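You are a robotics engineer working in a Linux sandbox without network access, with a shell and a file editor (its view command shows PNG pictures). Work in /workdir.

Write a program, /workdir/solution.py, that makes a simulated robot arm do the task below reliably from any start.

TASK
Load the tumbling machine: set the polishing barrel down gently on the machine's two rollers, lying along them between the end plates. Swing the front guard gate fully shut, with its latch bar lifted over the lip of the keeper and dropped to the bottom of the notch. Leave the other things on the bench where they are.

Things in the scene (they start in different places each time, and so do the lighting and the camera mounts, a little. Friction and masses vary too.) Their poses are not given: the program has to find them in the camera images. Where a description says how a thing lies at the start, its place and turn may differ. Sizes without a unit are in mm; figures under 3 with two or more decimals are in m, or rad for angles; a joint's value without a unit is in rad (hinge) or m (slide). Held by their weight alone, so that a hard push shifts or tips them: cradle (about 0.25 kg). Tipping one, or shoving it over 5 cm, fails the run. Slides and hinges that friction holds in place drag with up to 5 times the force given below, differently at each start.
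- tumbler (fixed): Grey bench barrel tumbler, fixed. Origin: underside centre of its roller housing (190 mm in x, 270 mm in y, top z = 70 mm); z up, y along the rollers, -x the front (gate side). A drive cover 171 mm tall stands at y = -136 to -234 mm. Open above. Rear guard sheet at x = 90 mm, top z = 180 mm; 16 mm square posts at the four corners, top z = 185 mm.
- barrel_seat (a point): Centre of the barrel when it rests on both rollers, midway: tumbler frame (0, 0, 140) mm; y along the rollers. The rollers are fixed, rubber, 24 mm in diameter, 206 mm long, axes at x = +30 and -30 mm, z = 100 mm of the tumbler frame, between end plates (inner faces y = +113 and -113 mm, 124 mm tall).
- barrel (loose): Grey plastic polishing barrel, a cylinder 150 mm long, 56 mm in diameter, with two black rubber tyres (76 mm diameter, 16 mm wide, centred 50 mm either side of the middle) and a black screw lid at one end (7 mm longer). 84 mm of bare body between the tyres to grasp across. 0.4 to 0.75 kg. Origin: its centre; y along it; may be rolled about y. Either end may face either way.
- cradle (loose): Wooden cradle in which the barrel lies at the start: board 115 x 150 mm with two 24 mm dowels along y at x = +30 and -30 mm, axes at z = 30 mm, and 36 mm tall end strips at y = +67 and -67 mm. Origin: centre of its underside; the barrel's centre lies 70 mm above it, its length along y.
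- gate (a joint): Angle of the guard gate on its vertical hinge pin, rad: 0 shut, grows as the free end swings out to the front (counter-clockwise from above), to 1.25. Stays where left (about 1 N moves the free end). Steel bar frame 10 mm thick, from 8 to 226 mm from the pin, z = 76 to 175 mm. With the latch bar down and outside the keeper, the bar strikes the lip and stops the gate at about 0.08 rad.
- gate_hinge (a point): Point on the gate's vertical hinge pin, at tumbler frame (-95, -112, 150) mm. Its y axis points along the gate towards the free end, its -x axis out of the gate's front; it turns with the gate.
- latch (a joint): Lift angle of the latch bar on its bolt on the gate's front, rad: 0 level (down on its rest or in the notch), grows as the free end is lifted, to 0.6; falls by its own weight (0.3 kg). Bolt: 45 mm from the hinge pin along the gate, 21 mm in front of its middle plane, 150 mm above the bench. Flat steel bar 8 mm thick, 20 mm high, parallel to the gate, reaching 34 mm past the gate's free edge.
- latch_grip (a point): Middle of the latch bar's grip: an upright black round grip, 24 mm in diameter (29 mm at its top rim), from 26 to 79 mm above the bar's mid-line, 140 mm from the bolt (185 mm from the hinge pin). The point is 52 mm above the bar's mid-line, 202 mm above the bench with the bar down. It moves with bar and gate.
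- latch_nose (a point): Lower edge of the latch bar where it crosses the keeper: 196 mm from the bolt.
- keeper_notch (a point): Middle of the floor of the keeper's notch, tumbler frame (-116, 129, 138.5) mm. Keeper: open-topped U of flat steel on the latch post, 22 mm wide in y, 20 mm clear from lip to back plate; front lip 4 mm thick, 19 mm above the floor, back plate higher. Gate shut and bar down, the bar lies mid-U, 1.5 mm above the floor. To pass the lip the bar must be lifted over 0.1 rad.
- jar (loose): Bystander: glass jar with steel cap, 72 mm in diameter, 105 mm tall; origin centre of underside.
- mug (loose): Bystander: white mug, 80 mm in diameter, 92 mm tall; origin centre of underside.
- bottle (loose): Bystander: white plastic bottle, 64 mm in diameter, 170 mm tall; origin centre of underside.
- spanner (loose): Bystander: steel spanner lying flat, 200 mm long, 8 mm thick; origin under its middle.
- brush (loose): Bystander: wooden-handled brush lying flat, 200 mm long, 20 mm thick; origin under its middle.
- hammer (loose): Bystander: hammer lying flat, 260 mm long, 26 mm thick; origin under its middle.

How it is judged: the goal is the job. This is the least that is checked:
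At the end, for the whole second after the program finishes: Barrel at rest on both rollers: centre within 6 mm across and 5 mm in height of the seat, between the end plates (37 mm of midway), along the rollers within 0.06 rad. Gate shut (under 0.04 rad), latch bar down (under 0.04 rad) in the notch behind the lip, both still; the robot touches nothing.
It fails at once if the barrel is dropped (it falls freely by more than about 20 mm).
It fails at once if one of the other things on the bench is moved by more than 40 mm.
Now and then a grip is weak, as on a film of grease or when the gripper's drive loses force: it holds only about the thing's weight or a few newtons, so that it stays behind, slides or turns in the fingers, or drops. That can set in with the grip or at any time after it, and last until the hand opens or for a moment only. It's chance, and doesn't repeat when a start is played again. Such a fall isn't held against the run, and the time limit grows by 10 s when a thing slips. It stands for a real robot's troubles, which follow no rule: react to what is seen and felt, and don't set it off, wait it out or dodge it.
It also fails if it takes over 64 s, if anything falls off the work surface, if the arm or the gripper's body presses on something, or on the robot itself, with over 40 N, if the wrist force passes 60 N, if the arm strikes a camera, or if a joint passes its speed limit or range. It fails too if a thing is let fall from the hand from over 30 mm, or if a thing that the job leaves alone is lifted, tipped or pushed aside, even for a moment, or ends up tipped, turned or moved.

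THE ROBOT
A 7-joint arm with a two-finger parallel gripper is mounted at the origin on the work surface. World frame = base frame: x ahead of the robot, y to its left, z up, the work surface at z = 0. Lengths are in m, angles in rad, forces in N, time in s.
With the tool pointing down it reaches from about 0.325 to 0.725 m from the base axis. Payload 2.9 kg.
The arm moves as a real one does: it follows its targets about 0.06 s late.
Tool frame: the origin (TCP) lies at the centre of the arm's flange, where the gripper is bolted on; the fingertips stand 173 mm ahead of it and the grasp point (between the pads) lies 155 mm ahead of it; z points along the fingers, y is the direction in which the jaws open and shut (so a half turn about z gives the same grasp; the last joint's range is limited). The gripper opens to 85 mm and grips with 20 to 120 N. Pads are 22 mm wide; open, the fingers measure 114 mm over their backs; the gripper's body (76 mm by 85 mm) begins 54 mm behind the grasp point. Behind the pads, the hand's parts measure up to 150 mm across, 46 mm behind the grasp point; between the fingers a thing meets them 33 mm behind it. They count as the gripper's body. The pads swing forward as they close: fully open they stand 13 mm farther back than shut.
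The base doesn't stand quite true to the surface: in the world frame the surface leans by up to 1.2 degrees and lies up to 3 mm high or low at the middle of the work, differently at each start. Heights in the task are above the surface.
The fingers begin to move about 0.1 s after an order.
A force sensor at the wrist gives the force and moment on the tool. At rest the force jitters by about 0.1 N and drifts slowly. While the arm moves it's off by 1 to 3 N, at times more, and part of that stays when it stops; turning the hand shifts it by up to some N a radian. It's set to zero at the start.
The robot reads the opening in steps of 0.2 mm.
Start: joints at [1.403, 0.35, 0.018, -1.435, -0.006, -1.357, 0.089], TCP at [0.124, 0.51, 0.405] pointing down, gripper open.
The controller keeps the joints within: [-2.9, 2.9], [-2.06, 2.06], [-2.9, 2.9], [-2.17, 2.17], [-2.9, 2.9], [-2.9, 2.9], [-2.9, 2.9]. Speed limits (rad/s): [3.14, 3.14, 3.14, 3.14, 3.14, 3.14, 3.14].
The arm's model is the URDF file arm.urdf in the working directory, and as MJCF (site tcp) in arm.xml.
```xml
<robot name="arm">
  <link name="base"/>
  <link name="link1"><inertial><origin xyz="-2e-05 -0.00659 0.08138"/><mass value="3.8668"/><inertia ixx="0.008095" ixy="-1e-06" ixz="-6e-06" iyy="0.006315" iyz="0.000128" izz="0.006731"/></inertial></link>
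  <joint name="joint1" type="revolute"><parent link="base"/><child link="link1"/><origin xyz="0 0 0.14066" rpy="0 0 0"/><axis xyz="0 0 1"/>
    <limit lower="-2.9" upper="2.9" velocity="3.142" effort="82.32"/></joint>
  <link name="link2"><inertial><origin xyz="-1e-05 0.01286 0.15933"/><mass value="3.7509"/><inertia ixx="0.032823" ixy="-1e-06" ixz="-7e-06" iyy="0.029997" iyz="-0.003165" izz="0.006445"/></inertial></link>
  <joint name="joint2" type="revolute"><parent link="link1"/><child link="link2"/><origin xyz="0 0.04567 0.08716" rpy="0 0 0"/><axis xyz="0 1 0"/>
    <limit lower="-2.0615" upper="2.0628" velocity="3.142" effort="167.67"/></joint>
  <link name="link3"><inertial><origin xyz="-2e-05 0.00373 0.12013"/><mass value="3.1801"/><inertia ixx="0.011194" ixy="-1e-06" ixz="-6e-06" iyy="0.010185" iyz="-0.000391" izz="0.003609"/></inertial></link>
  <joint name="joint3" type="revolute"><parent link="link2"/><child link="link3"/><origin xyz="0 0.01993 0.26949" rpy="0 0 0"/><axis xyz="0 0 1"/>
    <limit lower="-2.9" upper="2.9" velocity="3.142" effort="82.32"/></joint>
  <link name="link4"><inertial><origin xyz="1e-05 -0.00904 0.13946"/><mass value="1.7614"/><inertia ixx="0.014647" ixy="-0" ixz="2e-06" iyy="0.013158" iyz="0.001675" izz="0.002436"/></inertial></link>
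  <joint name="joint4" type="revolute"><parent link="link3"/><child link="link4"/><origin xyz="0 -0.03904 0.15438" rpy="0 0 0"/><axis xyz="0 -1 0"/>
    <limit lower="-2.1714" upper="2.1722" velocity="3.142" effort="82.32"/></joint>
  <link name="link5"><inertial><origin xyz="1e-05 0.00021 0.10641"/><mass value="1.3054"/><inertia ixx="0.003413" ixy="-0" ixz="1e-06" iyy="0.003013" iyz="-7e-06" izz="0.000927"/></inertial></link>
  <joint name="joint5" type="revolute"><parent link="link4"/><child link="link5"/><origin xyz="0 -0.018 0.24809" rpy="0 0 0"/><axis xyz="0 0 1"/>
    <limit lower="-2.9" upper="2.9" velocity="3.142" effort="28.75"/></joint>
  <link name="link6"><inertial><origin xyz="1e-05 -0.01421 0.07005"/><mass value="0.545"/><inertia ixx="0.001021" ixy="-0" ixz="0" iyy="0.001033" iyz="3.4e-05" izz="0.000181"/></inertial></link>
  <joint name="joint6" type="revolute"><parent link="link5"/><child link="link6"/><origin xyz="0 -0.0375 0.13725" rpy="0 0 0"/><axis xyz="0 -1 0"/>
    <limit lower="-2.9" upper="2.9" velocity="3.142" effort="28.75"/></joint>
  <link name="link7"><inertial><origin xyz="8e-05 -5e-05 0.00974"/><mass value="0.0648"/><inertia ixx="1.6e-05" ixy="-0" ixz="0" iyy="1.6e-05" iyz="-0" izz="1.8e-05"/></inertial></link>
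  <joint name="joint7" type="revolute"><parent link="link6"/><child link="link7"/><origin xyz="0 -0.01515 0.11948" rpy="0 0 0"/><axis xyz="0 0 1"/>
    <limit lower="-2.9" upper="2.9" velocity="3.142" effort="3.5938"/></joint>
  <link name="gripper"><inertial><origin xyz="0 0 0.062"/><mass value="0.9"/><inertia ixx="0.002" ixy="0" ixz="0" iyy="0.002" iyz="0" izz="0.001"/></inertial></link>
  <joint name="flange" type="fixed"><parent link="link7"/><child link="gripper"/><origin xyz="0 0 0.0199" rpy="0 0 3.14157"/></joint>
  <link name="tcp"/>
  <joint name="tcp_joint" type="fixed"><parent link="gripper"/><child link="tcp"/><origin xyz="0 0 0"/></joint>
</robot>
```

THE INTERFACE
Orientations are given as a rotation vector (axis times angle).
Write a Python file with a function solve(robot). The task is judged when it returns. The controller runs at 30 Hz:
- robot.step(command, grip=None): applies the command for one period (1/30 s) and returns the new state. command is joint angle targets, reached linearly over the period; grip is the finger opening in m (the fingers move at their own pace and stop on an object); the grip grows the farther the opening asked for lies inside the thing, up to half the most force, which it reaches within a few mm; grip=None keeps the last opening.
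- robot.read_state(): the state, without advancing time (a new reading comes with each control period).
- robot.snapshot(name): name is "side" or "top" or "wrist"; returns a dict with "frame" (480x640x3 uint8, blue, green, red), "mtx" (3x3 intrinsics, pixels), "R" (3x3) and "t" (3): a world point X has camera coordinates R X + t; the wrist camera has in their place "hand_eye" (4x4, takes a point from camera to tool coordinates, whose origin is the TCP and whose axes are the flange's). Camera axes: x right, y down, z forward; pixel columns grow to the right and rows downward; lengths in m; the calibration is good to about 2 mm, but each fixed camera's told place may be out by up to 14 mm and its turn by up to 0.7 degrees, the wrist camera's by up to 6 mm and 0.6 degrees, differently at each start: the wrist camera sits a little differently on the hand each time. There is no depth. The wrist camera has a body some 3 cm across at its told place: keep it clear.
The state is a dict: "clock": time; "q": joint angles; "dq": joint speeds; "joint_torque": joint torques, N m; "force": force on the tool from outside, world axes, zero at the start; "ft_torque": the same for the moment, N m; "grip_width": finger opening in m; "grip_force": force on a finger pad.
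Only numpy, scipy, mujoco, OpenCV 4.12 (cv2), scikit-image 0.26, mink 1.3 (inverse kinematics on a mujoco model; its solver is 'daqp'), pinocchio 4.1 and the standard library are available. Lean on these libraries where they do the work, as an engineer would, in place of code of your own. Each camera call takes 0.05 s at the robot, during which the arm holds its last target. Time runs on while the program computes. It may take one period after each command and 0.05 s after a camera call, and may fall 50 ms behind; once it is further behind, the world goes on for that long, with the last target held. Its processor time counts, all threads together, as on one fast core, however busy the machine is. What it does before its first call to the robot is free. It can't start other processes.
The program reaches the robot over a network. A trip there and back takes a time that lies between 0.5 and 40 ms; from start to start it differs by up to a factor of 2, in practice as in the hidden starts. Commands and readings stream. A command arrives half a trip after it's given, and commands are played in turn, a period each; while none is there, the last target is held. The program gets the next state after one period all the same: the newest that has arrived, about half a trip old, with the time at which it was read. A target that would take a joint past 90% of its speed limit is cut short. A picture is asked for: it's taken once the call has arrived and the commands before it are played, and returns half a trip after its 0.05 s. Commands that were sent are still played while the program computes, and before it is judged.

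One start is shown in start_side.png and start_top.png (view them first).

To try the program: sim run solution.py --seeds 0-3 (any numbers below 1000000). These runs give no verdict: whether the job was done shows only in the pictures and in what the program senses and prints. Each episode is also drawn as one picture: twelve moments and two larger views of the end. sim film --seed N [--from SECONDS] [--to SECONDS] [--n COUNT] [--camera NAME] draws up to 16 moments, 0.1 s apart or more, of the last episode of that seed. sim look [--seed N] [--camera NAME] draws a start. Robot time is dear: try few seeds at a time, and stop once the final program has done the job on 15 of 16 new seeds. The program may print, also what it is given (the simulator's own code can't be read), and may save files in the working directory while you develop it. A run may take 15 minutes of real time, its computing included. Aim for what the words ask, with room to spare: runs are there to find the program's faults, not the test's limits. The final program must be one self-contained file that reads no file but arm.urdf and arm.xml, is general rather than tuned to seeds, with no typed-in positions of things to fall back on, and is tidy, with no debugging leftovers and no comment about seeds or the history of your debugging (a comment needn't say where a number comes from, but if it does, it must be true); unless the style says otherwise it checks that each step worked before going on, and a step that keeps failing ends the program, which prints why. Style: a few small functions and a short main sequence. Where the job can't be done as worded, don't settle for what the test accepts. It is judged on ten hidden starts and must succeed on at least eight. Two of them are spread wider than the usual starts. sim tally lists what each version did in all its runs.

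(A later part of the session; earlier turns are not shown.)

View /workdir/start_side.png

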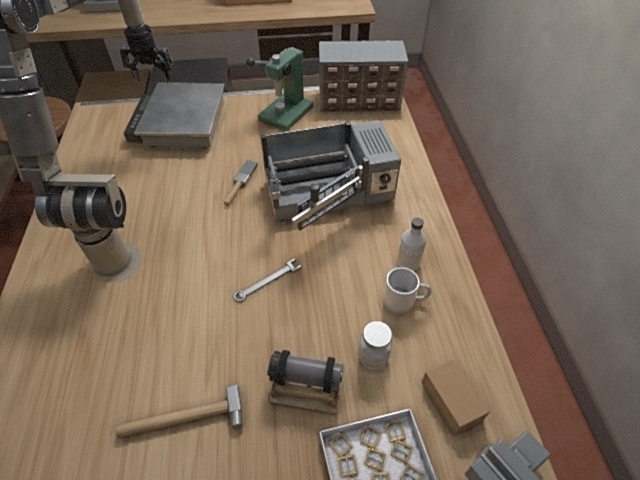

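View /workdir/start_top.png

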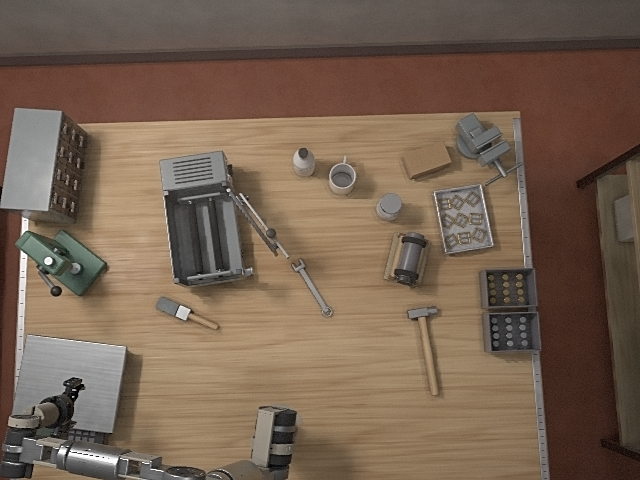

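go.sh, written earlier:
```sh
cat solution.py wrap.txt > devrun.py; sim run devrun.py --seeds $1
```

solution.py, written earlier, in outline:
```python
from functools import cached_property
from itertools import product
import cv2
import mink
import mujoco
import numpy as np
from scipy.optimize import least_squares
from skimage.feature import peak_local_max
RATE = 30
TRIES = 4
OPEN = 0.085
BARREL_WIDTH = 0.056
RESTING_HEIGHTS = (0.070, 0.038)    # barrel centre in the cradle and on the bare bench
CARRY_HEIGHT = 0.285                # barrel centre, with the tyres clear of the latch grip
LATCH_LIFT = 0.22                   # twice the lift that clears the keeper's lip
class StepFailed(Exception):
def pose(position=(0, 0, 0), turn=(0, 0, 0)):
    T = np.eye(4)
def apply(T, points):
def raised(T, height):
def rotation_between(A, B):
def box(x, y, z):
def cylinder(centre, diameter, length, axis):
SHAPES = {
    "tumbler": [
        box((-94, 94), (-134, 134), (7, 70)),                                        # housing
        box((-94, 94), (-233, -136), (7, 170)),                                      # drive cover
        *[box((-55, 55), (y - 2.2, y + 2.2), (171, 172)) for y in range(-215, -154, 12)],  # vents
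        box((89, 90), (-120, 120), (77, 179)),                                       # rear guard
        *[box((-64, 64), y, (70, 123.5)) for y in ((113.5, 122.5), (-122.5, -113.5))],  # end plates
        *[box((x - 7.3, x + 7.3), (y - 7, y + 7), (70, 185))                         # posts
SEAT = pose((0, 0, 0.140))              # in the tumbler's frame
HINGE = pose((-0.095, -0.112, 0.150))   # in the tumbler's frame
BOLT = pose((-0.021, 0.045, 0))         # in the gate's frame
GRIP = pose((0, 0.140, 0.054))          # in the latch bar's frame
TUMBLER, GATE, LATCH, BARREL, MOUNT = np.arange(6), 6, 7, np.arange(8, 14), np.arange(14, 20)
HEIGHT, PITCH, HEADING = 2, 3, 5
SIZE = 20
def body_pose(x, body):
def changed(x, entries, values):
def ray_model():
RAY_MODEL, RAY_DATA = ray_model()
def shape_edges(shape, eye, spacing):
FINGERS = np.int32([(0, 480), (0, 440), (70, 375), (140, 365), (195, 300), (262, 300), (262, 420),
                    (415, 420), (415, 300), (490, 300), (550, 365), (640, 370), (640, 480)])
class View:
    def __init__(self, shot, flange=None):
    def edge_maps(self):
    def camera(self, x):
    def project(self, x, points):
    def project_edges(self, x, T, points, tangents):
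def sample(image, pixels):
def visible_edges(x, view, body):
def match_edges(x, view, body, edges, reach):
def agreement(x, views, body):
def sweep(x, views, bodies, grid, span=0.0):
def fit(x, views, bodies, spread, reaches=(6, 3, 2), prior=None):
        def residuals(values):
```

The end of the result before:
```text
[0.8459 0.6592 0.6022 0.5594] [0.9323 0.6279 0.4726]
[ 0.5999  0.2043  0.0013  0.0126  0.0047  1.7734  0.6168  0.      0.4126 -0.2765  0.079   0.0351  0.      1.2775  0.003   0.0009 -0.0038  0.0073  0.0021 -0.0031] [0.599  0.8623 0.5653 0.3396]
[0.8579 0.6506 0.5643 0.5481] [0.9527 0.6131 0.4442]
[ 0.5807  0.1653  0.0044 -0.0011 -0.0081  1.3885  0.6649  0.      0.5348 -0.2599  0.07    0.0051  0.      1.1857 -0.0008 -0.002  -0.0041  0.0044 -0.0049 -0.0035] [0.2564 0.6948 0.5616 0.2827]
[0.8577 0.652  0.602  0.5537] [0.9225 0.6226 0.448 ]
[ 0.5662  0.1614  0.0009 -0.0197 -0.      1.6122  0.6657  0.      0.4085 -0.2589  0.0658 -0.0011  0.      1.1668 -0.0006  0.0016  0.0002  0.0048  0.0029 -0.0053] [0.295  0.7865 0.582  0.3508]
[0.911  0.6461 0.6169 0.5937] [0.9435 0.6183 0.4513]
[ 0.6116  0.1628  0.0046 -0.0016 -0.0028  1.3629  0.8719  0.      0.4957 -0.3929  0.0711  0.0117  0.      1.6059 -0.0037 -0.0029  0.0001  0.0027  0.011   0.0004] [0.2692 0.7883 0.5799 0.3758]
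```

```bash
cd /workdir; cat > t4.py <<'E'
exec(open('t3.py').read().split('for f in')[0])
import solution as S
for f in sorted(glob.glob('data/v*')):
  for off in((0,0),(2.5,.6)):
    V=[View(s,s['T'] if s['name']=='wrist' else None) for s in pickle.load(open(f,'rb'))]
    for v in V[3:11]: v.mtx=v.mtx.copy();v.mtx[:2,2]+=off
    x0=spot_tumbler(V[0])
    x=measure_tumbler(A([V[4],V[6],V[5]]),x0);i=np.r_[0:7,14:20];B=['tumbler','gate','latch']
    print(off,x[i],agreement(x,V[3:8],'tumbler'))
    x=fit(x,V[4:7],B,spreads(TUMBLER_FREE,GATE_FREE,MOUNT_FREE),[3]*5+[2]*5,x0);print('  more',x[i],agreement(x,V[3:8],'tumbler'))
    x=fit(x,V[3:8],B,spreads(TUMBLER_FREE,GATE_FREE,MOUNT_FREE),[3]*5+[2]*5,x0);print('  all ',x[i],agreement(x,V[3:8],'tumbler'))
E
OMP_NUM_THREADS=1 python t4.py
```

```text
(0, 0) [ 0.5999  0.2043  0.0013  0.0126  0.0047  1.7734  0.6168  0.003   0.0009 -0.0038  0.0073  0.0021 -0.0031] 0.7348090277777778
  more [ 0.5999  0.2042  0.0013  0.0137  0.0047  1.7726  0.6166  0.003   0.0006 -0.0038  0.0066  0.0021 -0.0022] 0.7314533622559652
  all  [ 0.6011  0.2047  0.0013  0.0145  0.001   1.7592  0.6154  0.0041  0.0002 -0.0038  0.005  -0.0037  0.0098] 0.7501073422069557
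(2.5, 0.6) [ 0.5984  0.2051  0.0021  0.0224 -0.003   1.769   0.6192  0.007   0.0017 -0.005   0.0071 -0.004  -0.0017] 0.661185633924708
  more [ 0.5997  0.2044  0.0012  0.0159  0.0035  1.772   0.6164  0.0045  0.0006 -0.004   0.005   0.0045 -0.0016] 0.7344020797227037
  all  [ 0.6008  0.2048  0.0013  0.0164  0.001   1.7615  0.6147  0.0058  0.0003 -0.0039  0.0038 -0.0015  0.0079] 0.7545141874462596
(0, 0) [ 0.5807  0.1653  0.0044 -0.0011 -0.0081  1.3885  0.6649 -0.0008 -0.002  -0.0041  0.0044 -0.0049 -0.0035] 0.79155260070395
  more [ 0.5808  0.1657  0.0059 -0.0055 -0.0102  1.3857  0.6682 -0.0009 -0.0012 -0.0054  0.0054 -0.006  -0.0017] 0.799843321582452
  all  [ 0.5807  0.1656  0.0063 -0.0047 -0.0106  1.3858  0.668  -0.0007 -0.0012 -0.006   0.0045 -0.007  -0.0026] 0.810641627543036
(2.5, 0.6) [ 0.5807  0.1662  0.0059 -0.0026 -0.0133  1.3853  0.6677  0.0006 -0.0013 -0.0054  0.0037 -0.004  -0.0017] 0.799059929494712
  more [ 0.5807  0.1663  0.0066 -0.0039 -0.0143  1.3841  0.6694  0.0008 -0.0012 -0.0059  0.0036 -0.0053 -0.0009] 0.8025751072961373
  all  [ 0.5806  0.1661  0.0066 -0.0021 -0.0137  1.3849  0.6681  0.0008 -0.0009 -0.0063  0.0035 -0.0053 -0.0026] 0.7956147220046985
(0, 0) [ 0.5662  0.1614  0.0009 -0.0197 -0.      1.6122  0.6657 -0.0006  0.0016  0.0002  0.0048  0.0029 -0.0053] 0.7716317661003556
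  more [ 0.5662  0.1613  0.0006 -0.0186  0.0003  1.6123  0.6654 -0.0008  0.0013  0.0004  0.0041  0.0036 -0.0052] 0.777120315581854
  all  [ 0.5663  0.1621  0.0009 -0.0156 -0.004   1.6019  0.6661  0.001   0.0008  0.0001  0.0023 -0.0035  0.0032] 0.7887879984208448
(2.5, 0.6) [ 0.5661  0.1618  0.0012 -0.0181 -0.0027  1.6109  0.6662  0.0008  0.0014 -0.0001  0.0025  0.0046 -0.0042] 0.7922437673130194
  more [ 0.566   0.1618  0.001  -0.0171 -0.0023  1.611   0.6655  0.0007  0.0011  0.0001  0.0019  0.005  -0.0041] 0.7916172400158166
  all  [ 0.5662  0.1626  0.0018 -0.0152 -0.0075  1.601   0.6667  0.0023  0.001  -0.0007  0.0004 -0.0018  0.0036] 0.7942223981005144
(0, 0) [ 0.6116  0.1628  0.0046 -0.0016 -0.0028  1.3629  0.8719 -0.0037 -0.0029  0.0001  0.0027  0.011   0.0004] 0.7447983014861995
  more [ 0.6102  0.1635  0.0084 -0.0009 -0.0024  1.3634  0.8796 -0.0034 -0.002  -0.0033  0.0024  0.0074 -0.0014] 0.8204911092294666
  all  [ 0.6103  0.1638  0.0098  0.0008 -0.0079  1.3511  0.88   -0.0023 -0.0003 -0.0042  0.0056  0.0014  0.0095] 0.8247989843419382
(2.5, 0.6) [ 0.6104  0.1644  0.0083  0.0007 -0.0095  1.365   0.8781 -0.0013 -0.0006 -0.0027  0.0056  0.0083 -0.0041] 0.827688399661304
  more [ 0.6103  0.1643  0.0085  0.0005 -0.0087  1.3648  0.8784 -0.0012 -0.0008 -0.0029  0.005   0.0078 -0.0037] 0.8247248094834886
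  all  [ 0.6104  0.1643  0.0094  0.0031 -0.0104  1.3514  0.8804 -0.0002 -0.0008 -0.0039  0.0033  0.0023  0.0083] 0.8264006791171478
```

```bash
cd /workdir; cat > t5.py <<'E'
exec(open('t3.py').read().split('for f in')[0])
for f in sorted(glob.glob('data/v*')):
    D=pickle.load(open(f,'rb'))
    V=[View(s,s['T'] if s['name']=='wrist' else None) for s in D]
    x0=spot_tumbler(V[0])
    x=measure_tumbler(A([V[4],V[6],V[5]]),x0);i=np.r_[0:7,14:20];B=['tumbler','gate','latch']
    x=fit(x,V[3:8],B,spreads(TUMBLER_FREE,GATE_FREE,MOUNT_FREE),[3]*5+[2]*5,x0)
    for k in range(3,8):
        y=fit(x,[V[k]],B,spreads((MOUNT,.01)),[3,3,2,2,2])
        print(k,(y-x)[MOUNT]*1000,agreement(x,[V[k]],'tumbler'),agreement(y,[V[k]],'tumbler'))
    print()
E
OMP_NUM_THREADS=1 python t5.py
```

```text
3 [-0.5345  0.5456 -0.2773  0.713   0.5651 -2.0409] 0.7959641255605381 0.8400900900900901
4 [-1.2631  0.2084 -0.272   0.7193  3.6534  0.2691] 0.8137755102040817 0.8061224489795918
5 [-2.2904  2.1249 -1.2487  8.7263  3.8492  0.1487] 0.6490566037735849 0.7742537313432836
6 [-0.0332  0.4613  0.3882  2.0589  0.0835  2.2903] 0.777027027027027 0.773109243697479
7 [ 1.394   0.5053  0.5507 -1.3703 -4.2174  2.7561] 0.7117117117117117 0.7625570776255708

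3 [-1.6806  0.5282 -0.0019 -0.5955  2.6175 -0.8464] 0.779559118236473 0.8640973630831643
4 [-2.3368 -0.7945 -0.2    -2.151   6.6243  1.3163] 0.8244766505636071 0.8357487922705314
5 [-1.8029  3.2743 -1.5817  8.817   4.0762 -1.3066] 0.8177083333333334 0.9020618556701031
6 [ 0.2355 -0.198   0.2947  0.4656  0.3397  0.8507] 0.8281733746130031 0.827906976744186
7 [ 0.0426  0.3897  0.0105 -0.2537 -0.4091  0.9305] 0.7429906542056075 0.7674418604651163

3 [-2.6619 -0.1851 -0.5914 -1.8044  3.2175 -2.2894] 0.773784355179704 0.888421052631579
4 [-0.8118  0.5259 -0.2488  1.4517  2.3798 -0.2937] 0.8460207612456747 0.8433734939759037
5 [-2.205   1.2966 -1.4076  6.082   3.9763 -0.4701] 0.6707105719237435 0.8773747841105354
6 [-1.8856 -0.8809  0.2026 -1.0975  5.2492  3.2196] 0.8459214501510574 0.8532526475037822
7 [0.0657 1.281  0.3444 3.1617 0.0085 0.9013] 0.7901234567901234 0.7959183673469388

3 [-1.7737  0.4122 -0.1016 -0.4655  3.1266 -1.2712] 0.8149882903981265 0.8571428571428571
4 [-1.2712 -0.3022 -0.1102 -0.842   3.2983  0.4164] 0.8756137479541735 0.8788870703764321
5 [-2.007   1.8714 -1.7915  5.0113  3.078  -0.0757] 0.7747035573122529 0.8588235294117647
6 [ 0.548  -1.1516  0.3679 -1.696  -0.8533  1.735 ] 0.8528925619834711 0.8429752066115702
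7 [-0.7261  1.894   0.1354  2.9345  2.595   1.5939] 0.7323943661971831 0.6904761904761905
```

```bash
cd /workdir; bash go.sh 0-1
```

```text
seed 0: ran (34.28 s, 2.97 s of it while the program computed)
  peaks (forces smoothed over 0.04 s; joint_speed as a share of its limit): {'wrist_N': 11.97, 'joint_speed': 0.84}
  printed:
    [ 0.6122  0.163   0.0045 -0.004  -0.0055  1.355   0.8723  0.      0.      0.     -1.      0.      0.      0.     -0.0014 -0.0013  0.0005  0.0072  0.0044  0.0051] 5.8583
    barrel [ 0.4952 -0.3935  0.0708  0.0183  0.      1.6016]
    pick 0.054289 4.982784033463434 [0.0015 0.0017 0.0032] [ 0.9999 -0.0083 -0.0086] 0.6909090909090909
    held [0.0012 0.0016 0.0036] [ 0.9999 -0.0073 -0.0105] 0.7636363636363637
    touch [0.0005 0.0001 0.0025] [ 0.7909 -1.6683  4.7905]
    inspect [-0.0013 -0.0025  0.001 ] [-0.0127  0.9998  0.0133] [0.8729 0.0059] [0.6853146853146853, 0.9536423841059603, 0.8561643835616438, 0.9]
    grip 0.027028 [ 1.4263 -0.3676  2.9961] 24.2333
    swung [-3.2541 -3.7563  1.3619] 28.1
    shut False -0.019997816042638172 [-3.3358 -4.5473  1.2369] 29.1
    down [-6.0311 -5.0639  8.9158] 30.4
    inspect [-0.002  -0.0027  0.0007] [ 0.0006  1.     -0.0032] [0.0111 0.0084] [0.6558265582655827, 0.8320610687022901, 0.7469879518072289, 0.8555555555555555]
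    data/r302440.pkl
seed 1: ran (33.36 s, 2.27 s of it while the program computed)
  peaks (forces smoothed over 0.04 s; joint_speed as a share of its limit): {'wrist_N': 10.07, 'joint_speed': 0.84}
  printed:
    [ 0.6005  0.2047  0.0008  0.0133  0.0027  1.771   0.6143  0.      0.      0.     -1.      0.      0.      0.      0.0021  0.0007 -0.0032  0.0076  0.0035  0.0003] 5.65
    barrel [ 0.4137 -0.2743  0.0772  0.0165  0.      1.277 ]
    pick 0.054056 5.893232278501457 [-0.0007 -0.0006  0.0033] [ 0.9999 -0.0017  0.0136] 0.7304347826086957
    held [-0.0009 -0.0005  0.0043] [ 1.     -0.0016  0.0089] 0.7068965517241379
    touch [ 0.0004 -0.0004  0.0025] [-3.4455  0.9282  1.8742]
    inspect [-0.0027  0.0012  0.0014] [-0.0106  0.9998  0.0151] [ 0.6201 -0.0044] [0.6160714285714286, 0.8421052631578947, 0.875, 0.8571428571428571]
    grip 0.027261 [-3.4874  1.1188  4.3155] 23.95
    swung [-4.5361 -3.9212  1.1449] 27.2167
    shut False -0.019997771078264392 [-4.2216 -3.9212  0.8541] 28.2167
    down [-3.9726 -3.9792  0.0235] 29.5167
    inspect [-0.0012  0.001   0.0012] [-0.0066  0.9999  0.0097] [0. 0.] [0.7320099255583127, 0.8531468531468531, 0.7928994082840237, 0.8736263736263736]
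    data/r435310.pkl
seed 0 drawn, picture: /workdir/pics/film_7_0.png
seed 1 drawn, picture: /workdir/pics/film_7_1.png
2 run
```

View /workdir/pics/film_7_0.png

```bash
cd /workdir; python -c "import matplotlib" ; cat > pl.py <<'E'
import pickle,sys,cv2,numpy as np
from solution import *
np.set_printoptions(precision=1,suppress=True,linewidth=200)
m=mujoco.MjModel.from_xml_path('arm.xml');c=mink.Configuration(m)
def fk(q): c.update(q);return c.get_transform_frame_to_world('tcp','site').as_matrix()@GRASP_POINT
log,shots=pickle.load(open(sys.argv[1],'rb'))
a,b,k=map(float,sys.argv[2:5])
for s in [s for s in log if a<=s['clock']<=b][::int(k)]:
    p=fk(s['q'])[:3,3]*1000
    print('%.2f'%s['clock'],p,fk(s['cmd'])[:3,3]*1000-p,s['force'],'%.1f %.1f'%(s['grip_width']*1000,s['grip_force']),s['grip'] or '')
ims=[s['frame'] for s in shots if s['name']=='wrist'][1:]
while len(ims)%4: ims.append(ims[0]*0)
cv2.imwrite('m.png',cv2.resize(np.vstack([np.hstack(ims[i:i+4]) for i in range(0,len(ims),4)]),None,fx=.78,fy=.78,interpolation=cv2.INTER_AREA))
E
python pl.py data/r302440.pkl 10 32 4
```

View /workdir/m.png

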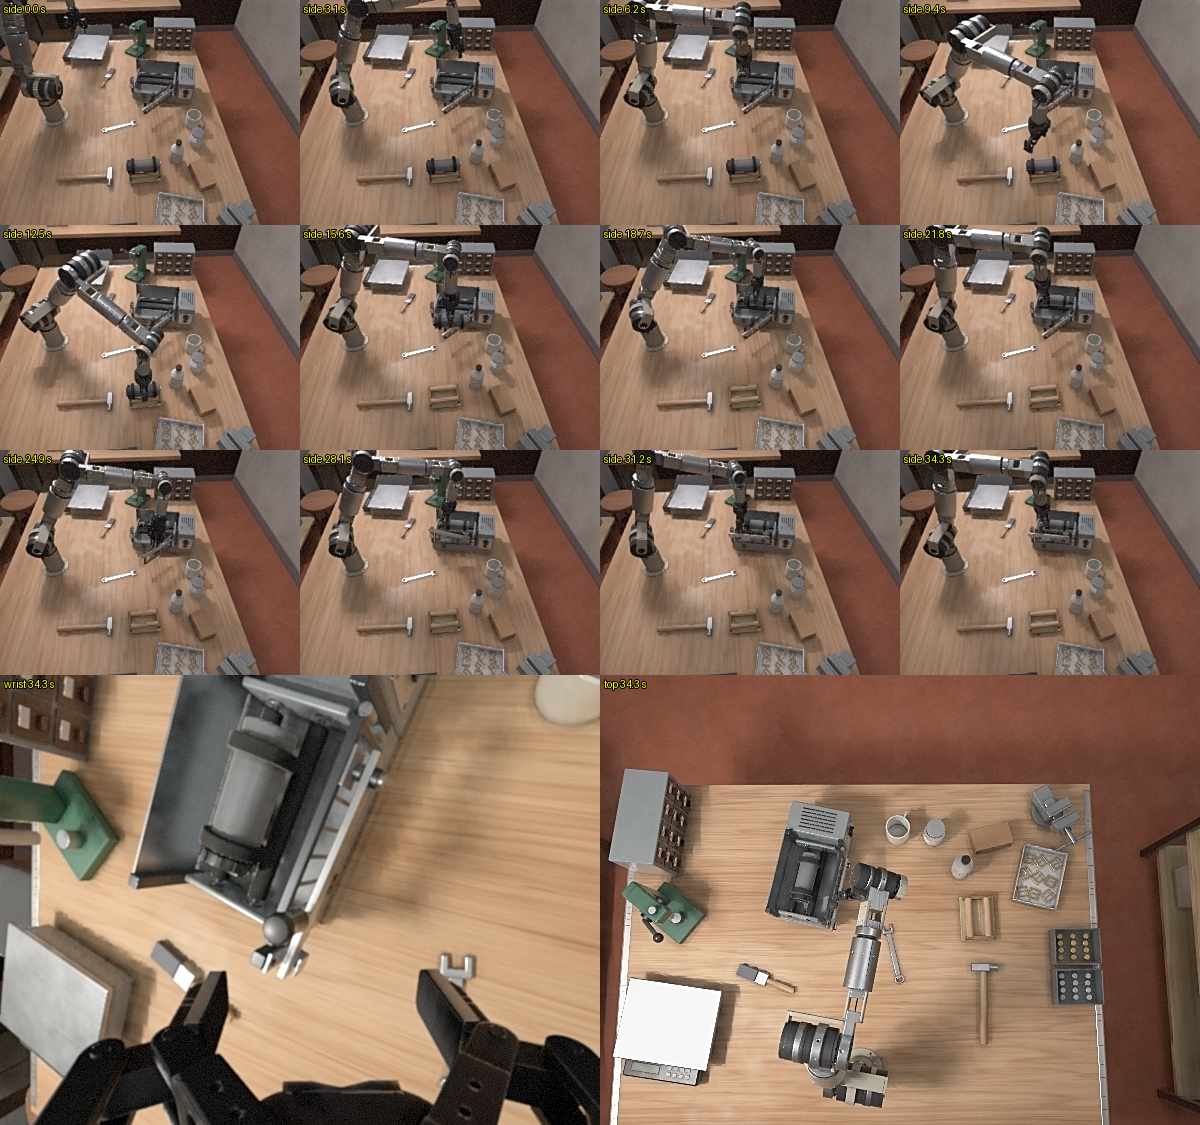

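```text
10.28 [ 476.9 -377.   248.6] [-0.9 -1.1 -0.1] [ 1.6 -3.7 -0.1] 85.0 0.0 
10.41 [ 476.6 -378.1  248.1] [ 0.2 -0.7 -4. ] [ 0.3 -2.8  0. ] 85.0 0.0 
10.54 [ 479.7 -380.4  238.9] [-0.1 -0.7 -9.8] [ 2.3 -3.4  0.8] 85.0 0.0 
10.68 [ 482.6 -385.   217.8] [  1.7   0.2 -12.9] [ 1.7 -3.5  1.4] 85.0 0.0 
10.81 [ 487.8 -388.8  191. ] [  1.4  -0.  -12.5] [ 1.6 -3.2 -0.1] 85.0 0.0 
10.94 [ 491.5 -393.   167.4] [ 1.7  1.1 -9.2] [ 2.2 -2.9 -0.7] 85.0 0.0 
11.07 [ 494.7 -394.4  153.3] [ 0.2  1.1 -4.5] [ 2.  -1.8 -1. ] 85.0 0.0 
11.21 [ 495.4 -395.1  149.4] [-0.3  1.6 -1.7] [ 1.7 -1.9 -0.3] 85.0 0.0 
11.34 [ 495.3 -394.4  148.6] [-0.2  1.  -0.9] [ 1.7 -1.9 -0.2] 85.0 0.0 
11.47 [ 495.4 -393.8  147.7] [-0.3  0.3 -1.6] [ 1.9 -2.1 -0.3] 85.0 0.0 
11.61 [ 495.4 -393.6  143.5] [-0.2  0.1 -3.5] [ 1.5 -2.2  0.4] 85.0 0.0 
11.74 [ 495.4 -393.5  133.8] [-0.2 -0.  -5. ] [ 2.  -2.9  0.4] 85.0 0.0 
11.88 [ 495.2 -393.4  120. ] [-0.1 -0.1 -5.8] [ 1.5 -2.5 -0. ] 85.0 0.0 
12.01 [ 495.1 -393.4  104.3] [ 0.  -0.1 -5.6] [ 1.8 -2.5 -0.5] 85.0 0.0 
12.14 [ 495.  -393.3   89.9] [ 0.1 -0.1 -4.4] [ 2.1 -2.1 -0.4] 85.0 0.0 
12.28 [ 495.  -393.4   79.3] [ 0.1 -0.1 -2.5] [ 1.8 -1.8 -0.4] 85.0 0.0 
12.41 [ 495.1 -393.4   73.9] [ 0.1 -0.1 -0.8] [ 1.5 -1.8 -0.3] 85.0 0.0 
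12.54 [ 495.2 -393.5   72.8] [-0.   0.  -0.1] [ 1.9 -2.  -0. ] 85.0 0.0 
12.68 [ 495.2 -393.6   72.9] [-0.1  0.1 -0.1] [ 1.9 -2.   0.1] 85.0 0.0 
12.81 [ 495.2 -393.6   72.9] [-0.1  0.1 -0.1] [ 2.2 -1.6  0.2] 85.0 0.0 0.03
12.94 [ 495.2 -393.5   72.9] [-0.1  0.1 -0.1] [ 1.9 -2.   0.1] 68.3 0.0 0.03
13.07 [ 495.1 -392.6   73.4] [ 0.  -0.8 -0.6] [ 4.   1.6 14.9] 54.3 65.2 0.03
13.21 [ 495.1 -392.6   73.4] [ 0.  -0.9 -0.4] [3.4 0.1 9.1] 54.3 64.5 
13.34 [ 495.1 -392.6   73.4] [ 0.1 -0.9  4.1] [3.7 0.5 9.3] 54.3 64.5 
13.47 [ 492.5 -391.6   73.8] [ 2.6 -1.8 10.8] [ 1.2 -2.6 -4.6] 54.3 63.7 
13.61 [ 491.5 -391.4   80.1] [ 3.7 -2.1  7.6] [ 1.9 -1.6 -4.7] 54.3 63.9 
13.74 [ 494.6 -392.5   84.4] [ 0.5 -1.   3.3] [ 2.3 -1.6 -4.6] 54.3 63.9 
13.97 [ 495.1 -392.9   86.8] [ 0.  -0.6  1.2] [ 1.7 -1.7 -4.5] 54.3 63.9 
14.11 [ 494.8 -393.    89.6] [ 0.3 -0.5  4. ] [ 1.8 -1.9 -5.5] 54.3 63.9 
14.24 [ 494.8 -393.1  102. ] [ 0.4 -0.4  8.4] [ 1.7 -2.1 -6.1] 54.3 63.9 
14.38 [ 495.  -393.2  126.5] [ 0.1 -0.3 12.2] [ 2.  -2.7 -5.4] 54.3 63.9 
14.51 [ 495.1 -393.3  160.4] [-0.  -0.2 14.4] [ 2.1 -1.6 -4.4] 54.3 63.9 
14.64 [ 495.2 -393.4  199. ] [-0.1 -0.  14. ] [ 2.  -2.2 -5. ] 54.3 63.9 
14.78 [ 495.2 -393.5  235.5] [-0.1  0.3 11.1] [ 2.3 -2.2 -3.4] 54.3 63.9 
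14.91 [ 494.4 -392.8  263.7] [2.  5.5 6.8] [ 1.4 -2.9 -4.4] 54.3 63.9 
15.04 [ 491.9 -385.9  280.7] [ 8.6 17.7  1.8] [-0.7 -4.7 -6. ] 54.3 64.0 
15.18 [ 501.7 -354.9  289. ] [ 6.3 22.4 -4. ] [ 1.7 -1.9 -3.4] 54.3 64.0 
15.31 [ 511.8 -309.   289.1] [ 7.  28.6 -4.1] [-0.  -4.2 -5.3] 54.3 64.0 
15.44 [ 525.6 -248.1  289.5] [ 6.9 33.  -4.5] [ 2.3 -3.  -4.2] 54.3 64.1 
15.57 [ 541.5 -176.9  289.8] [ 6.5 35.5 -4.8] [ 1.4 -3.6 -4.3] 54.3 64.1 
15.71 [ 558.2 -100.2  290. ] [ 5.6 34.6 -5. ] [ 4.  -2.9 -3.2] 54.3 64.1 
15.84 [571.9 -20.4 291.2] [ 6.8 26.5 -6.2] [ 2.8  2.  -4.8] 54.3 64.0 
15.97 [586.1  45.1 291.8] [ 5.6 22.5 -6.8] [ 2.  -0.8 -5.1] 54.3 64.0 
16.11 [597.1  98.5 291.8] [ 4.4 16.1 -6.8] [ 2.3 -1.4 -4.3] 54.3 64.0 
16.24 [604.6 135.7 291.7] [ 3.2  9.2 -6.7] [ 2.4 -1.7 -5. ] 54.3 64.1 
16.38 [609.1 156.2 289.8] [ 1.8  3.  -9.3] [ 2.6 -1.6 -3.6] 54.3 64.0 
16.51 [611.9 162.5 278.6] [ -0.4  -0.1 -14.2] [ 2.2 -1.9 -2.4] 54.3 64.0 
16.64 [612.5 162.6 254.9] [ -1.1  -0.3 -16.3] [ 2.  -2.5 -4. ] 54.3 64.0 
16.77 [612.3 162.5 227.1] [ -0.8  -0.2 -15.4] [ 1.5 -2.5 -4.6] 54.3 64.1 
16.91 [612.2 162.5 203.4] [ -0.7  -0.2 -11.2] [ 2.3 -2.8 -5.7] 54.3 64.1 
17.04 [612.  163.  189.9] [-0.5 -0.6 -5.1] [ 1.6 -2.8 -5.1] 54.3 64.1 
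17.18 [611.9 163.  186.5] [-0.3 -0.7 -2.1] [ 1.9 -2.4 -4.6] 54.3 64.0 
17.43 [611.6 163.1 185. ] [-0.  -0.8 -1.6] [ 1.8 -2.7 -4.6] 54.3 64.0 
17.57 [611.7 163.  179.9] [-0.2 -0.6 -4.4] [ 1.7 -1.7 -4.8] 54.3 64.0 
17.70 [611.4 162.6 168.4] [ 0.1 -0.3 -4.1] [ 1.4 -2.5 -4.9] 54.3 64.0 
17.83 [611.2 162.3 159.3] [ 0.3  0.  -0.9] [ 1.8 -2.3 -5.4] 54.3 64.0 
17.97 [611.5 162.3 157.8] [0.  0.  0.2] [ 1.8 -2.5 -4.5] 54.3 64.0 
18.10 [611.5 162.3 157.8] [0.  0.  0.2] [ 2.1 -2.6 -4.5] 54.3 64.0 
18.23 [611.8 162.4 157.3] [-0.2 -0.1 -1.2] [ 1.9 -2.8 -4.6] 54.3 64.0 
18.37 [611.6 162.3 155. ] [-0.1 -0.  -1. ] [ 1.8 -2.7 -4.5] 54.3 64.0 
18.50 [611.6 162.3 152.9] [-0.   0.  -0.9] [ 1.7 -2.8 -4.6] 54.3 64.0 
18.63 [611.7 162.4 151.1] [-0.2 -0.  -1.1] [ 2.1 -2.4 -2.5] 54.3 64.2 
18.77 [612.  162.5 150.4] [-0.5 -0.2 -1.9] [ 1.  -1.9  4.2] 54.3 65.0 
18.90 [612.1 162.6 150.3] [-0.5 -0.2 -1.8] [ 0.7 -1.5  5.7] 54.3 65.1 0.085
19.03 [612.  162.2 148.8] [-0.5  0.1 -0.2] [ 1.6 -2.6 -0.2] 67.3 0.0 0.085
19.17 [611.9 162.3 148.5] [-0.4  0.1 -0. ] [ 2.1 -2.6  0.2] 84.3 0.0 0.085
19.30 [611.9 162.3 148.5] [-0.4  0.   0. ] [ 1.6 -2.6  0.1] 85.0 0.0 0.085
19.43 [611.9 162.3 148.5] [-0.4 -0.   4.9] [ 2.  -2.3  0.2] 85.0 0.0 
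19.57 [609.2 161.5 157.1] [ 2.3  0.8 20.1] [ 1.8 -3.  -1.9] 85.0 0.0 
19.70 [610.3 161.9 191.9] [ 1.2  0.4 24.9] [ 2.  -2.8 -1.3] 85.0 0.0 
19.83 [611.5 162.3 234.3] [-0.  -0.  22.1] [ 1.3 -2.8 -0.2] 85.0 0.0 
19.97 [612.1 162.5 266.3] [-0.5 -0.1 13.8] [ 2.  -3.2  1.4] 85.0 0.0 
20.10 [611.9 162.4 278.4] [-0.4 -0.1  6.6] [ 1.9 -2.8  0.4] 85.0 0.0 
20.23 [611.2 162.1 281.5] [-1.3 -6.   4.4] [ 1.6 -1.5 -1.2] 85.0 0.0 0.085
20.37 [605.6 144.  287.6] [ -4.8 -18.2   3.1] [ 2.3 -1.   0.3] 85.0 0.0 0.085
20.50 [590.7  99.7 295.8] [ -9.6 -22.    4.6] [ 1.9 -2.  -0.5] 85.0 0.0 0.085
20.63 [567.4  46.9 308.7] [-11.4 -14.6   4.2] [ 2.3 -2.7 -0.4] 85.0 0.0 0.085
20.77 [542.1  -1.5 320.9] [-5.9  5.1  2.3] [-0.1 -4.6 -0.1] 85.0 0.0 0.085
20.90 [529.  -17.4 328.1] [-0.4 10.9 -0.7] [ 1.  -3.2  0.2] 85.0 0.0 0.085
21.03 [527.2 -17.3 328.7] [ 0.9 10.4 -1.1] [ 1.5 -2.2  0.4] 85.0 0.0 
21.17 [528.2  -8.  328.2] [-0.   1.  -0.6] [ 2.1 -1.8  0.7] 85.0 0.0 
21.30 [528.3  -3.6 328.1] [-0.2 -3.4 -0.5] [ 1.8 -0.4  0.4] 85.0 0.0 
21.73 [528.3  -5.9 327.1] [ 1.8 -6.2 -4.4] [ 2.  -0.3  0.9] 81.5 0.0 0.06
21.87 [532.  -24.9 313.4] [ 7.3 -9.9 -9.4] [ 1.6 -0.8  1.9] 63.4 0.0 0.06
22.00 [544.9 -55.6 292.9] [ 9.4 -8.9 -6.9] [ 0.9 -2.   0.8] 60.1 0.0 0.06
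22.13 [559.7 -76.5 280.3] [ 5.7 -5.5 -1.6] [ 2.  -1.6  0.2] 60.1 0.0 0.06
22.27 [564.9 -81.3 277.8] [ 2.  -2.9  0.2] [ 1.3 -1.1  0.4] 60.1 0.0 
22.40 [566.  -84.7 278.6] [ 0.9  0.6 -0.6] [ 1.2 -0.6  0.1] 60.1 0.0 
22.53 [566.9 -84.  278.3] [-0.1 -0.2 -0.5] [ 1.4 -0.6  0.1] 60.1 0.0 
22.67 [567.4 -82.1 277.4] [-0.5 -2.  -2.4] [ 1.1 -0.4  0.1] 60.1 0.0 
22.80 [568.4 -83.1 273.3] [-1.6 -1.  -6.2] [ 1.3 -0.5  0.4] 60.1 0.0 
22.93 [567.8 -83.3 260.8] [-1.  -0.9 -6.5] [0.9 0.1 0.5] 60.1 0.0 
23.07 [567.3 -83.4 245.4] [-0.5 -0.8 -6.3] [ 0.6 -0.7  0.9] 60.1 0.0 
23.20 [567.1 -83.4 230. ] [-0.2 -0.7 -5.3] [ 0.6 -0.4  0.1] 60.1 0.0 
23.33 [566.9 -83.4 217.5] [-0.1 -0.7 -3.4] [ 1.3 -0.4 -0. ] 60.1 0.0 
23.47 [566.9 -83.5 210.2] [-0.  -0.7 -1.3] [ 1.2 -1.  -0.2] 60.1 0.0 
23.60 [567.  -83.6 208. ] [-0.1 -0.6 -0.1] [ 1.5 -0.5  0.1] 60.1 0.0 
23.73 [567. -84. 208.] [-0.1 -0.2 -0.1] [ 1.2 -0.8  0.1] 60.1 0.0 
23.87 [566.9 -84.2 208. ] [-0.1  0.  -0.1] [ 1.2 -0.5  0.1] 60.1 0.0 
24.00 [566.9 -84.3 208. ] [-0.   0.1 -0.1] [ 1.1 -0.8  0. ] 46.8 0.0 
24.13 [566.8 -84.2 208.1] [ 0.1  0.  -0.2] [ 1.7 -0.   4.3] 27.3 53.5 
24.27 [566.8 -84.2 208.2] [ 0.1  0.  -0.2] [1.7 0.7 2.7] 27.0 60.1 
24.40 [566.7 -84.2 208.1] [0.6 0.4 1.3] [1.9 2.5 7.1] 27.0 60.2 
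24.53 [566.6 -84.3 208.9] [2.3 1.7 5.3] [ 2.5  0.2 -3.5] 27.0 60.0 
24.67 [568.7 -82.8 215.2] [3.  2.4 6.4] [ 0.5  0.6 -2.4] 27.0 60.1 
24.80 [571.6 -80.7 223. ] [3.3 2.7 6.2] [-0.7  0.  -1.4] 27.0 60.1 
24.93 [574.3 -78.7 229.4] [3.1 2.7 5. ] [-0.8 -0.1 -1.1] 27.0 60.1 
25.07 [576.  -77.4 233.1] [2.4 2.1 3.3] [-0.5 -0.8 -0.9] 27.0 60.1 
25.20 [577.2 -76.5 235.1] [1.3 1.3 1.4] [-0.6 -1.1 -1.2] 27.0 60.1 
25.33 [577.5 -76.3 235.6] [0.6 1.4 0.9] [-0.7 -1.6 -1.2] 27.0 60.1 
25.47 [577.5 -76.2 235.6] [-0.5  2.5  0.9] [-0.5 -1.8 -1.1] 27.0 60.1 
25.60 [577.2 -76.  235.6] [-2.4  4.6  0.9] [-0.6 -2.5 -0.2] 27.0 60.1 
25.73 [573.7 -72.9 235.1] [-2.3  5.3  1.3] [-1.8 -1.5 -0.2] 27.0 60.1 
25.87 [569.3 -67.1 235.9] [-2.3  4.8  0.6] [-1.4 -2.9  0.2] 27.0 60.1 
26.00 [564.2 -60.7 236.2] [-2.6  5.3  0.2] [-2.  -3.2  0.5] 27.0 60.1 
26.13 [558.3 -52.8 236.4] [-2.6  6.1  0.1] [-2.  -3.5  0.2] 27.0 60.1 
26.27 [552.2 -43.3 236.6] [-2.5  6.7 -0.1] [-3.  -3.4  1. ] 27.0 60.1 
26.40 [546.3 -32.5 236.8] [-2.1  7.1 -0.2] [-3.1 -4.2  1.9] 27.0 60.1 
26.53 [540.9 -20.8 237. ] [-1.6  7.4 -0.4] [-4.2 -3.5  1.9] 27.0 60.1 
26.67 [536.3  -8.5 237.2] [-0.9  7.4 -0.6] [-5.3 -3.1  3.4] 27.0 60.1 
26.80 [532.7   3.8 237.3] [-0.3  7.1 -0.7] [-6.9 -3.9  3.8] 27.0 60.1 
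26.93 [530.2  15.6 237.5] [ 0.3  6.6 -0.8] [-6.9 -3.3  4.1] 27.0 60.1 
27.07 [528.5  26.8 237.6] [ 1.   5.3 -0.9] [-6.5 -3.7  4.2] 27.0 60.1 
27.20 [527.5  36.9 237.6] [ 1.5  3.6 -0.9] [-6.2 -4.3  3.5] 27.0 60.1 
27.33 [526.8  44.3 237.3] [ 2.2  2.7 -0.5] [-3.7 -3.5  1.3] 27.0 60.1 
27.47 [526.5  49.7 236.9] [ 2.6  1.8 -0.1] [-4.1 -3.5  2.1] 27.0 60.1 
27.60 [526.4  53.5 236.7] [2.8 0.9 0.1] [-3.6 -3.8  1.7] 27.0 60.1 
27.73 [526.4  55.3 236.6] [2.9 0.3 0.3] [-3.4 -3.7  1.3] 27.0 60.1 
27.87 [526.3  55.9 236.5] [ 3.  -0.   0.3] [-3.5 -4.   1.3] 27.0 60.1 
28.00 [526.3  56.  236.5] [ 3.  -0.1  0.3] [-3.3 -3.7  1.3] 27.0 60.1 
28.13 [526.3  56.  236.5] [3.  0.2 0.3] [-3.5 -3.6  1.3] 27.0 60.1 
28.27 [526.3  56.9 236.4] [3.1 0.4 0.4] [-3.7 -3.6  1.1] 27.0 60.1 
28.40 [526.3  58.  236.4] [3.2 0.4 0.5] [-3.4 -3.8  1.5] 27.0 60.1 
28.53 [526.3  59.2 236.3] [3.3 0.4 0.6] [-3.  -3.7  1.3] 27.0 60.1 
28.67 [526.3  60.3 236.2] [3.3 0.4 0.7] [-3.  -3.7  1. ] 27.0 60.1 
28.80 [526.4  61.5 236.1] [3.4 0.4 0.7] [-2.9 -3.8  1.2] 27.0 60.1 
28.93 [526.4  62.6 236. ] [3.5 0.4 0.8] [-3.1 -4.8  1. ] 27.0 60.1 
29.07 [526.4  62.6 236. ] [3.7 1.5 0.9] [-3.3 -4.7  1.3] 27.0 60.1 
29.20 [526.4  62.6 235.9] [3.6 1.8 0.8] [-4.1 -5.   1.7] 27.0 60.1 
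29.33 [527.2  62.5 236.8] [ 1.9  2.1 -1.4] [-7.  -4.4  4.9] 27.0 60.1 
29.47 [525.8  62.9 234.4] [ 1.4  2.2 -2.3] [-7.5 -5.3  4.4] 27.0 60.1 
29.60 [523.2  63.5 229.9] [ 1.1  2.2 -2.8] [-7.7 -5.5  3.3] 27.0 60.1 
29.73 [520.1  64.2 224.1] [ 1.1  2.1 -3. ] [-7.3 -5.7  3. ] 27.0 60.1 
29.87 [517.2  65.  218. ] [ 1.3  1.9 -2.7] [-6.7 -5.9  2.2] 27.0 60.1 
30.00 [514.9  65.6 212.7] [ 1.7  1.7 -2. ] [-6.1 -6.   1.2] 27.0 60.1 
30.13 [513.9  65.8 209.8] [ 1.8  1.7 -1.6] [-6.1 -5.7  5.3] 27.0 60.1 
30.27 [514.1  65.8 209.7] [ 1.4  1.7 -2.1] [-5.6 -5.2  8.5] 27.0 60.2 
30.40 [514.1  65.8 209.7] [ 1.3  1.7 -2.1] [-6.  -5.   8.9] 27.0 60.2 
30.53 [515.2  66.2 209.4] [ 0.2  1.4 -1.8] [ 2.  -1.8 -0.1] 30.8 0.0 0.085
30.67 [516.6  68.6 209. ] [-1.1 -1.  -1.4] [ 1.9 -2.8 -0.1] 50.3 0.0 0.085
30.80 [515.5  71.6 208.6] [-0.1 -4.  -1.1] [ 1.5 -1.1 -0.1] 69.7 0.0 0.085
30.93 [515.5  70.2 208.4] [-0.1 -2.6 -0.9] [ 1.9 -2.9  0.3] 84.8 0.0 0.085
31.07 [515.3  70.9 208.3] [ 0.2 -3.4 -0.6] [ 1.9 -2.3  0.2] 85.0 0.0 
31.20 [513.5  70.8 209. ] [ 1.9 -3.3 10.5] [ 1.7 -2.4 -2. ] 85.0 0.0 
31.33 [512.2  70.5 232.4] [ 3.2 -3.  18.1] [ 1.8 -2.5 -0. ] 85.0 0.0 
31.47 [513.3  70.5 265.2] [ 2.1 -2.9 12.9] [ 1.1 -2.2  1.6] 85.0 0.0 
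31.60 [513.8  70.6 281.1] [ 1.6 -3.   3.9] [ 1.8 -2.7  0.9] 85.0 0.0 
31.73 [514.3  68.2 282.8] [ 1.1 -3.   2.6] [ 2.  -1.9  0.5] 85.0 0.0 0.085
31.87 [514.6  60.3 284.9] [ 1.3 -6.9  3.6] [ 1.6 -1.  -0.4] 85.0 0.0 0.085
32.00 [516.2  42.7 290.9] [ 2.2 -8.9  6.3] [ 1.7 -1.8 -0.4] 85.0 0.0 0.085
Traceback (most recent call last):
  File "<string>", line 1, in <module>
    import matplotlib
ModuleNotFoundError: No module named 'matplotlib'
```

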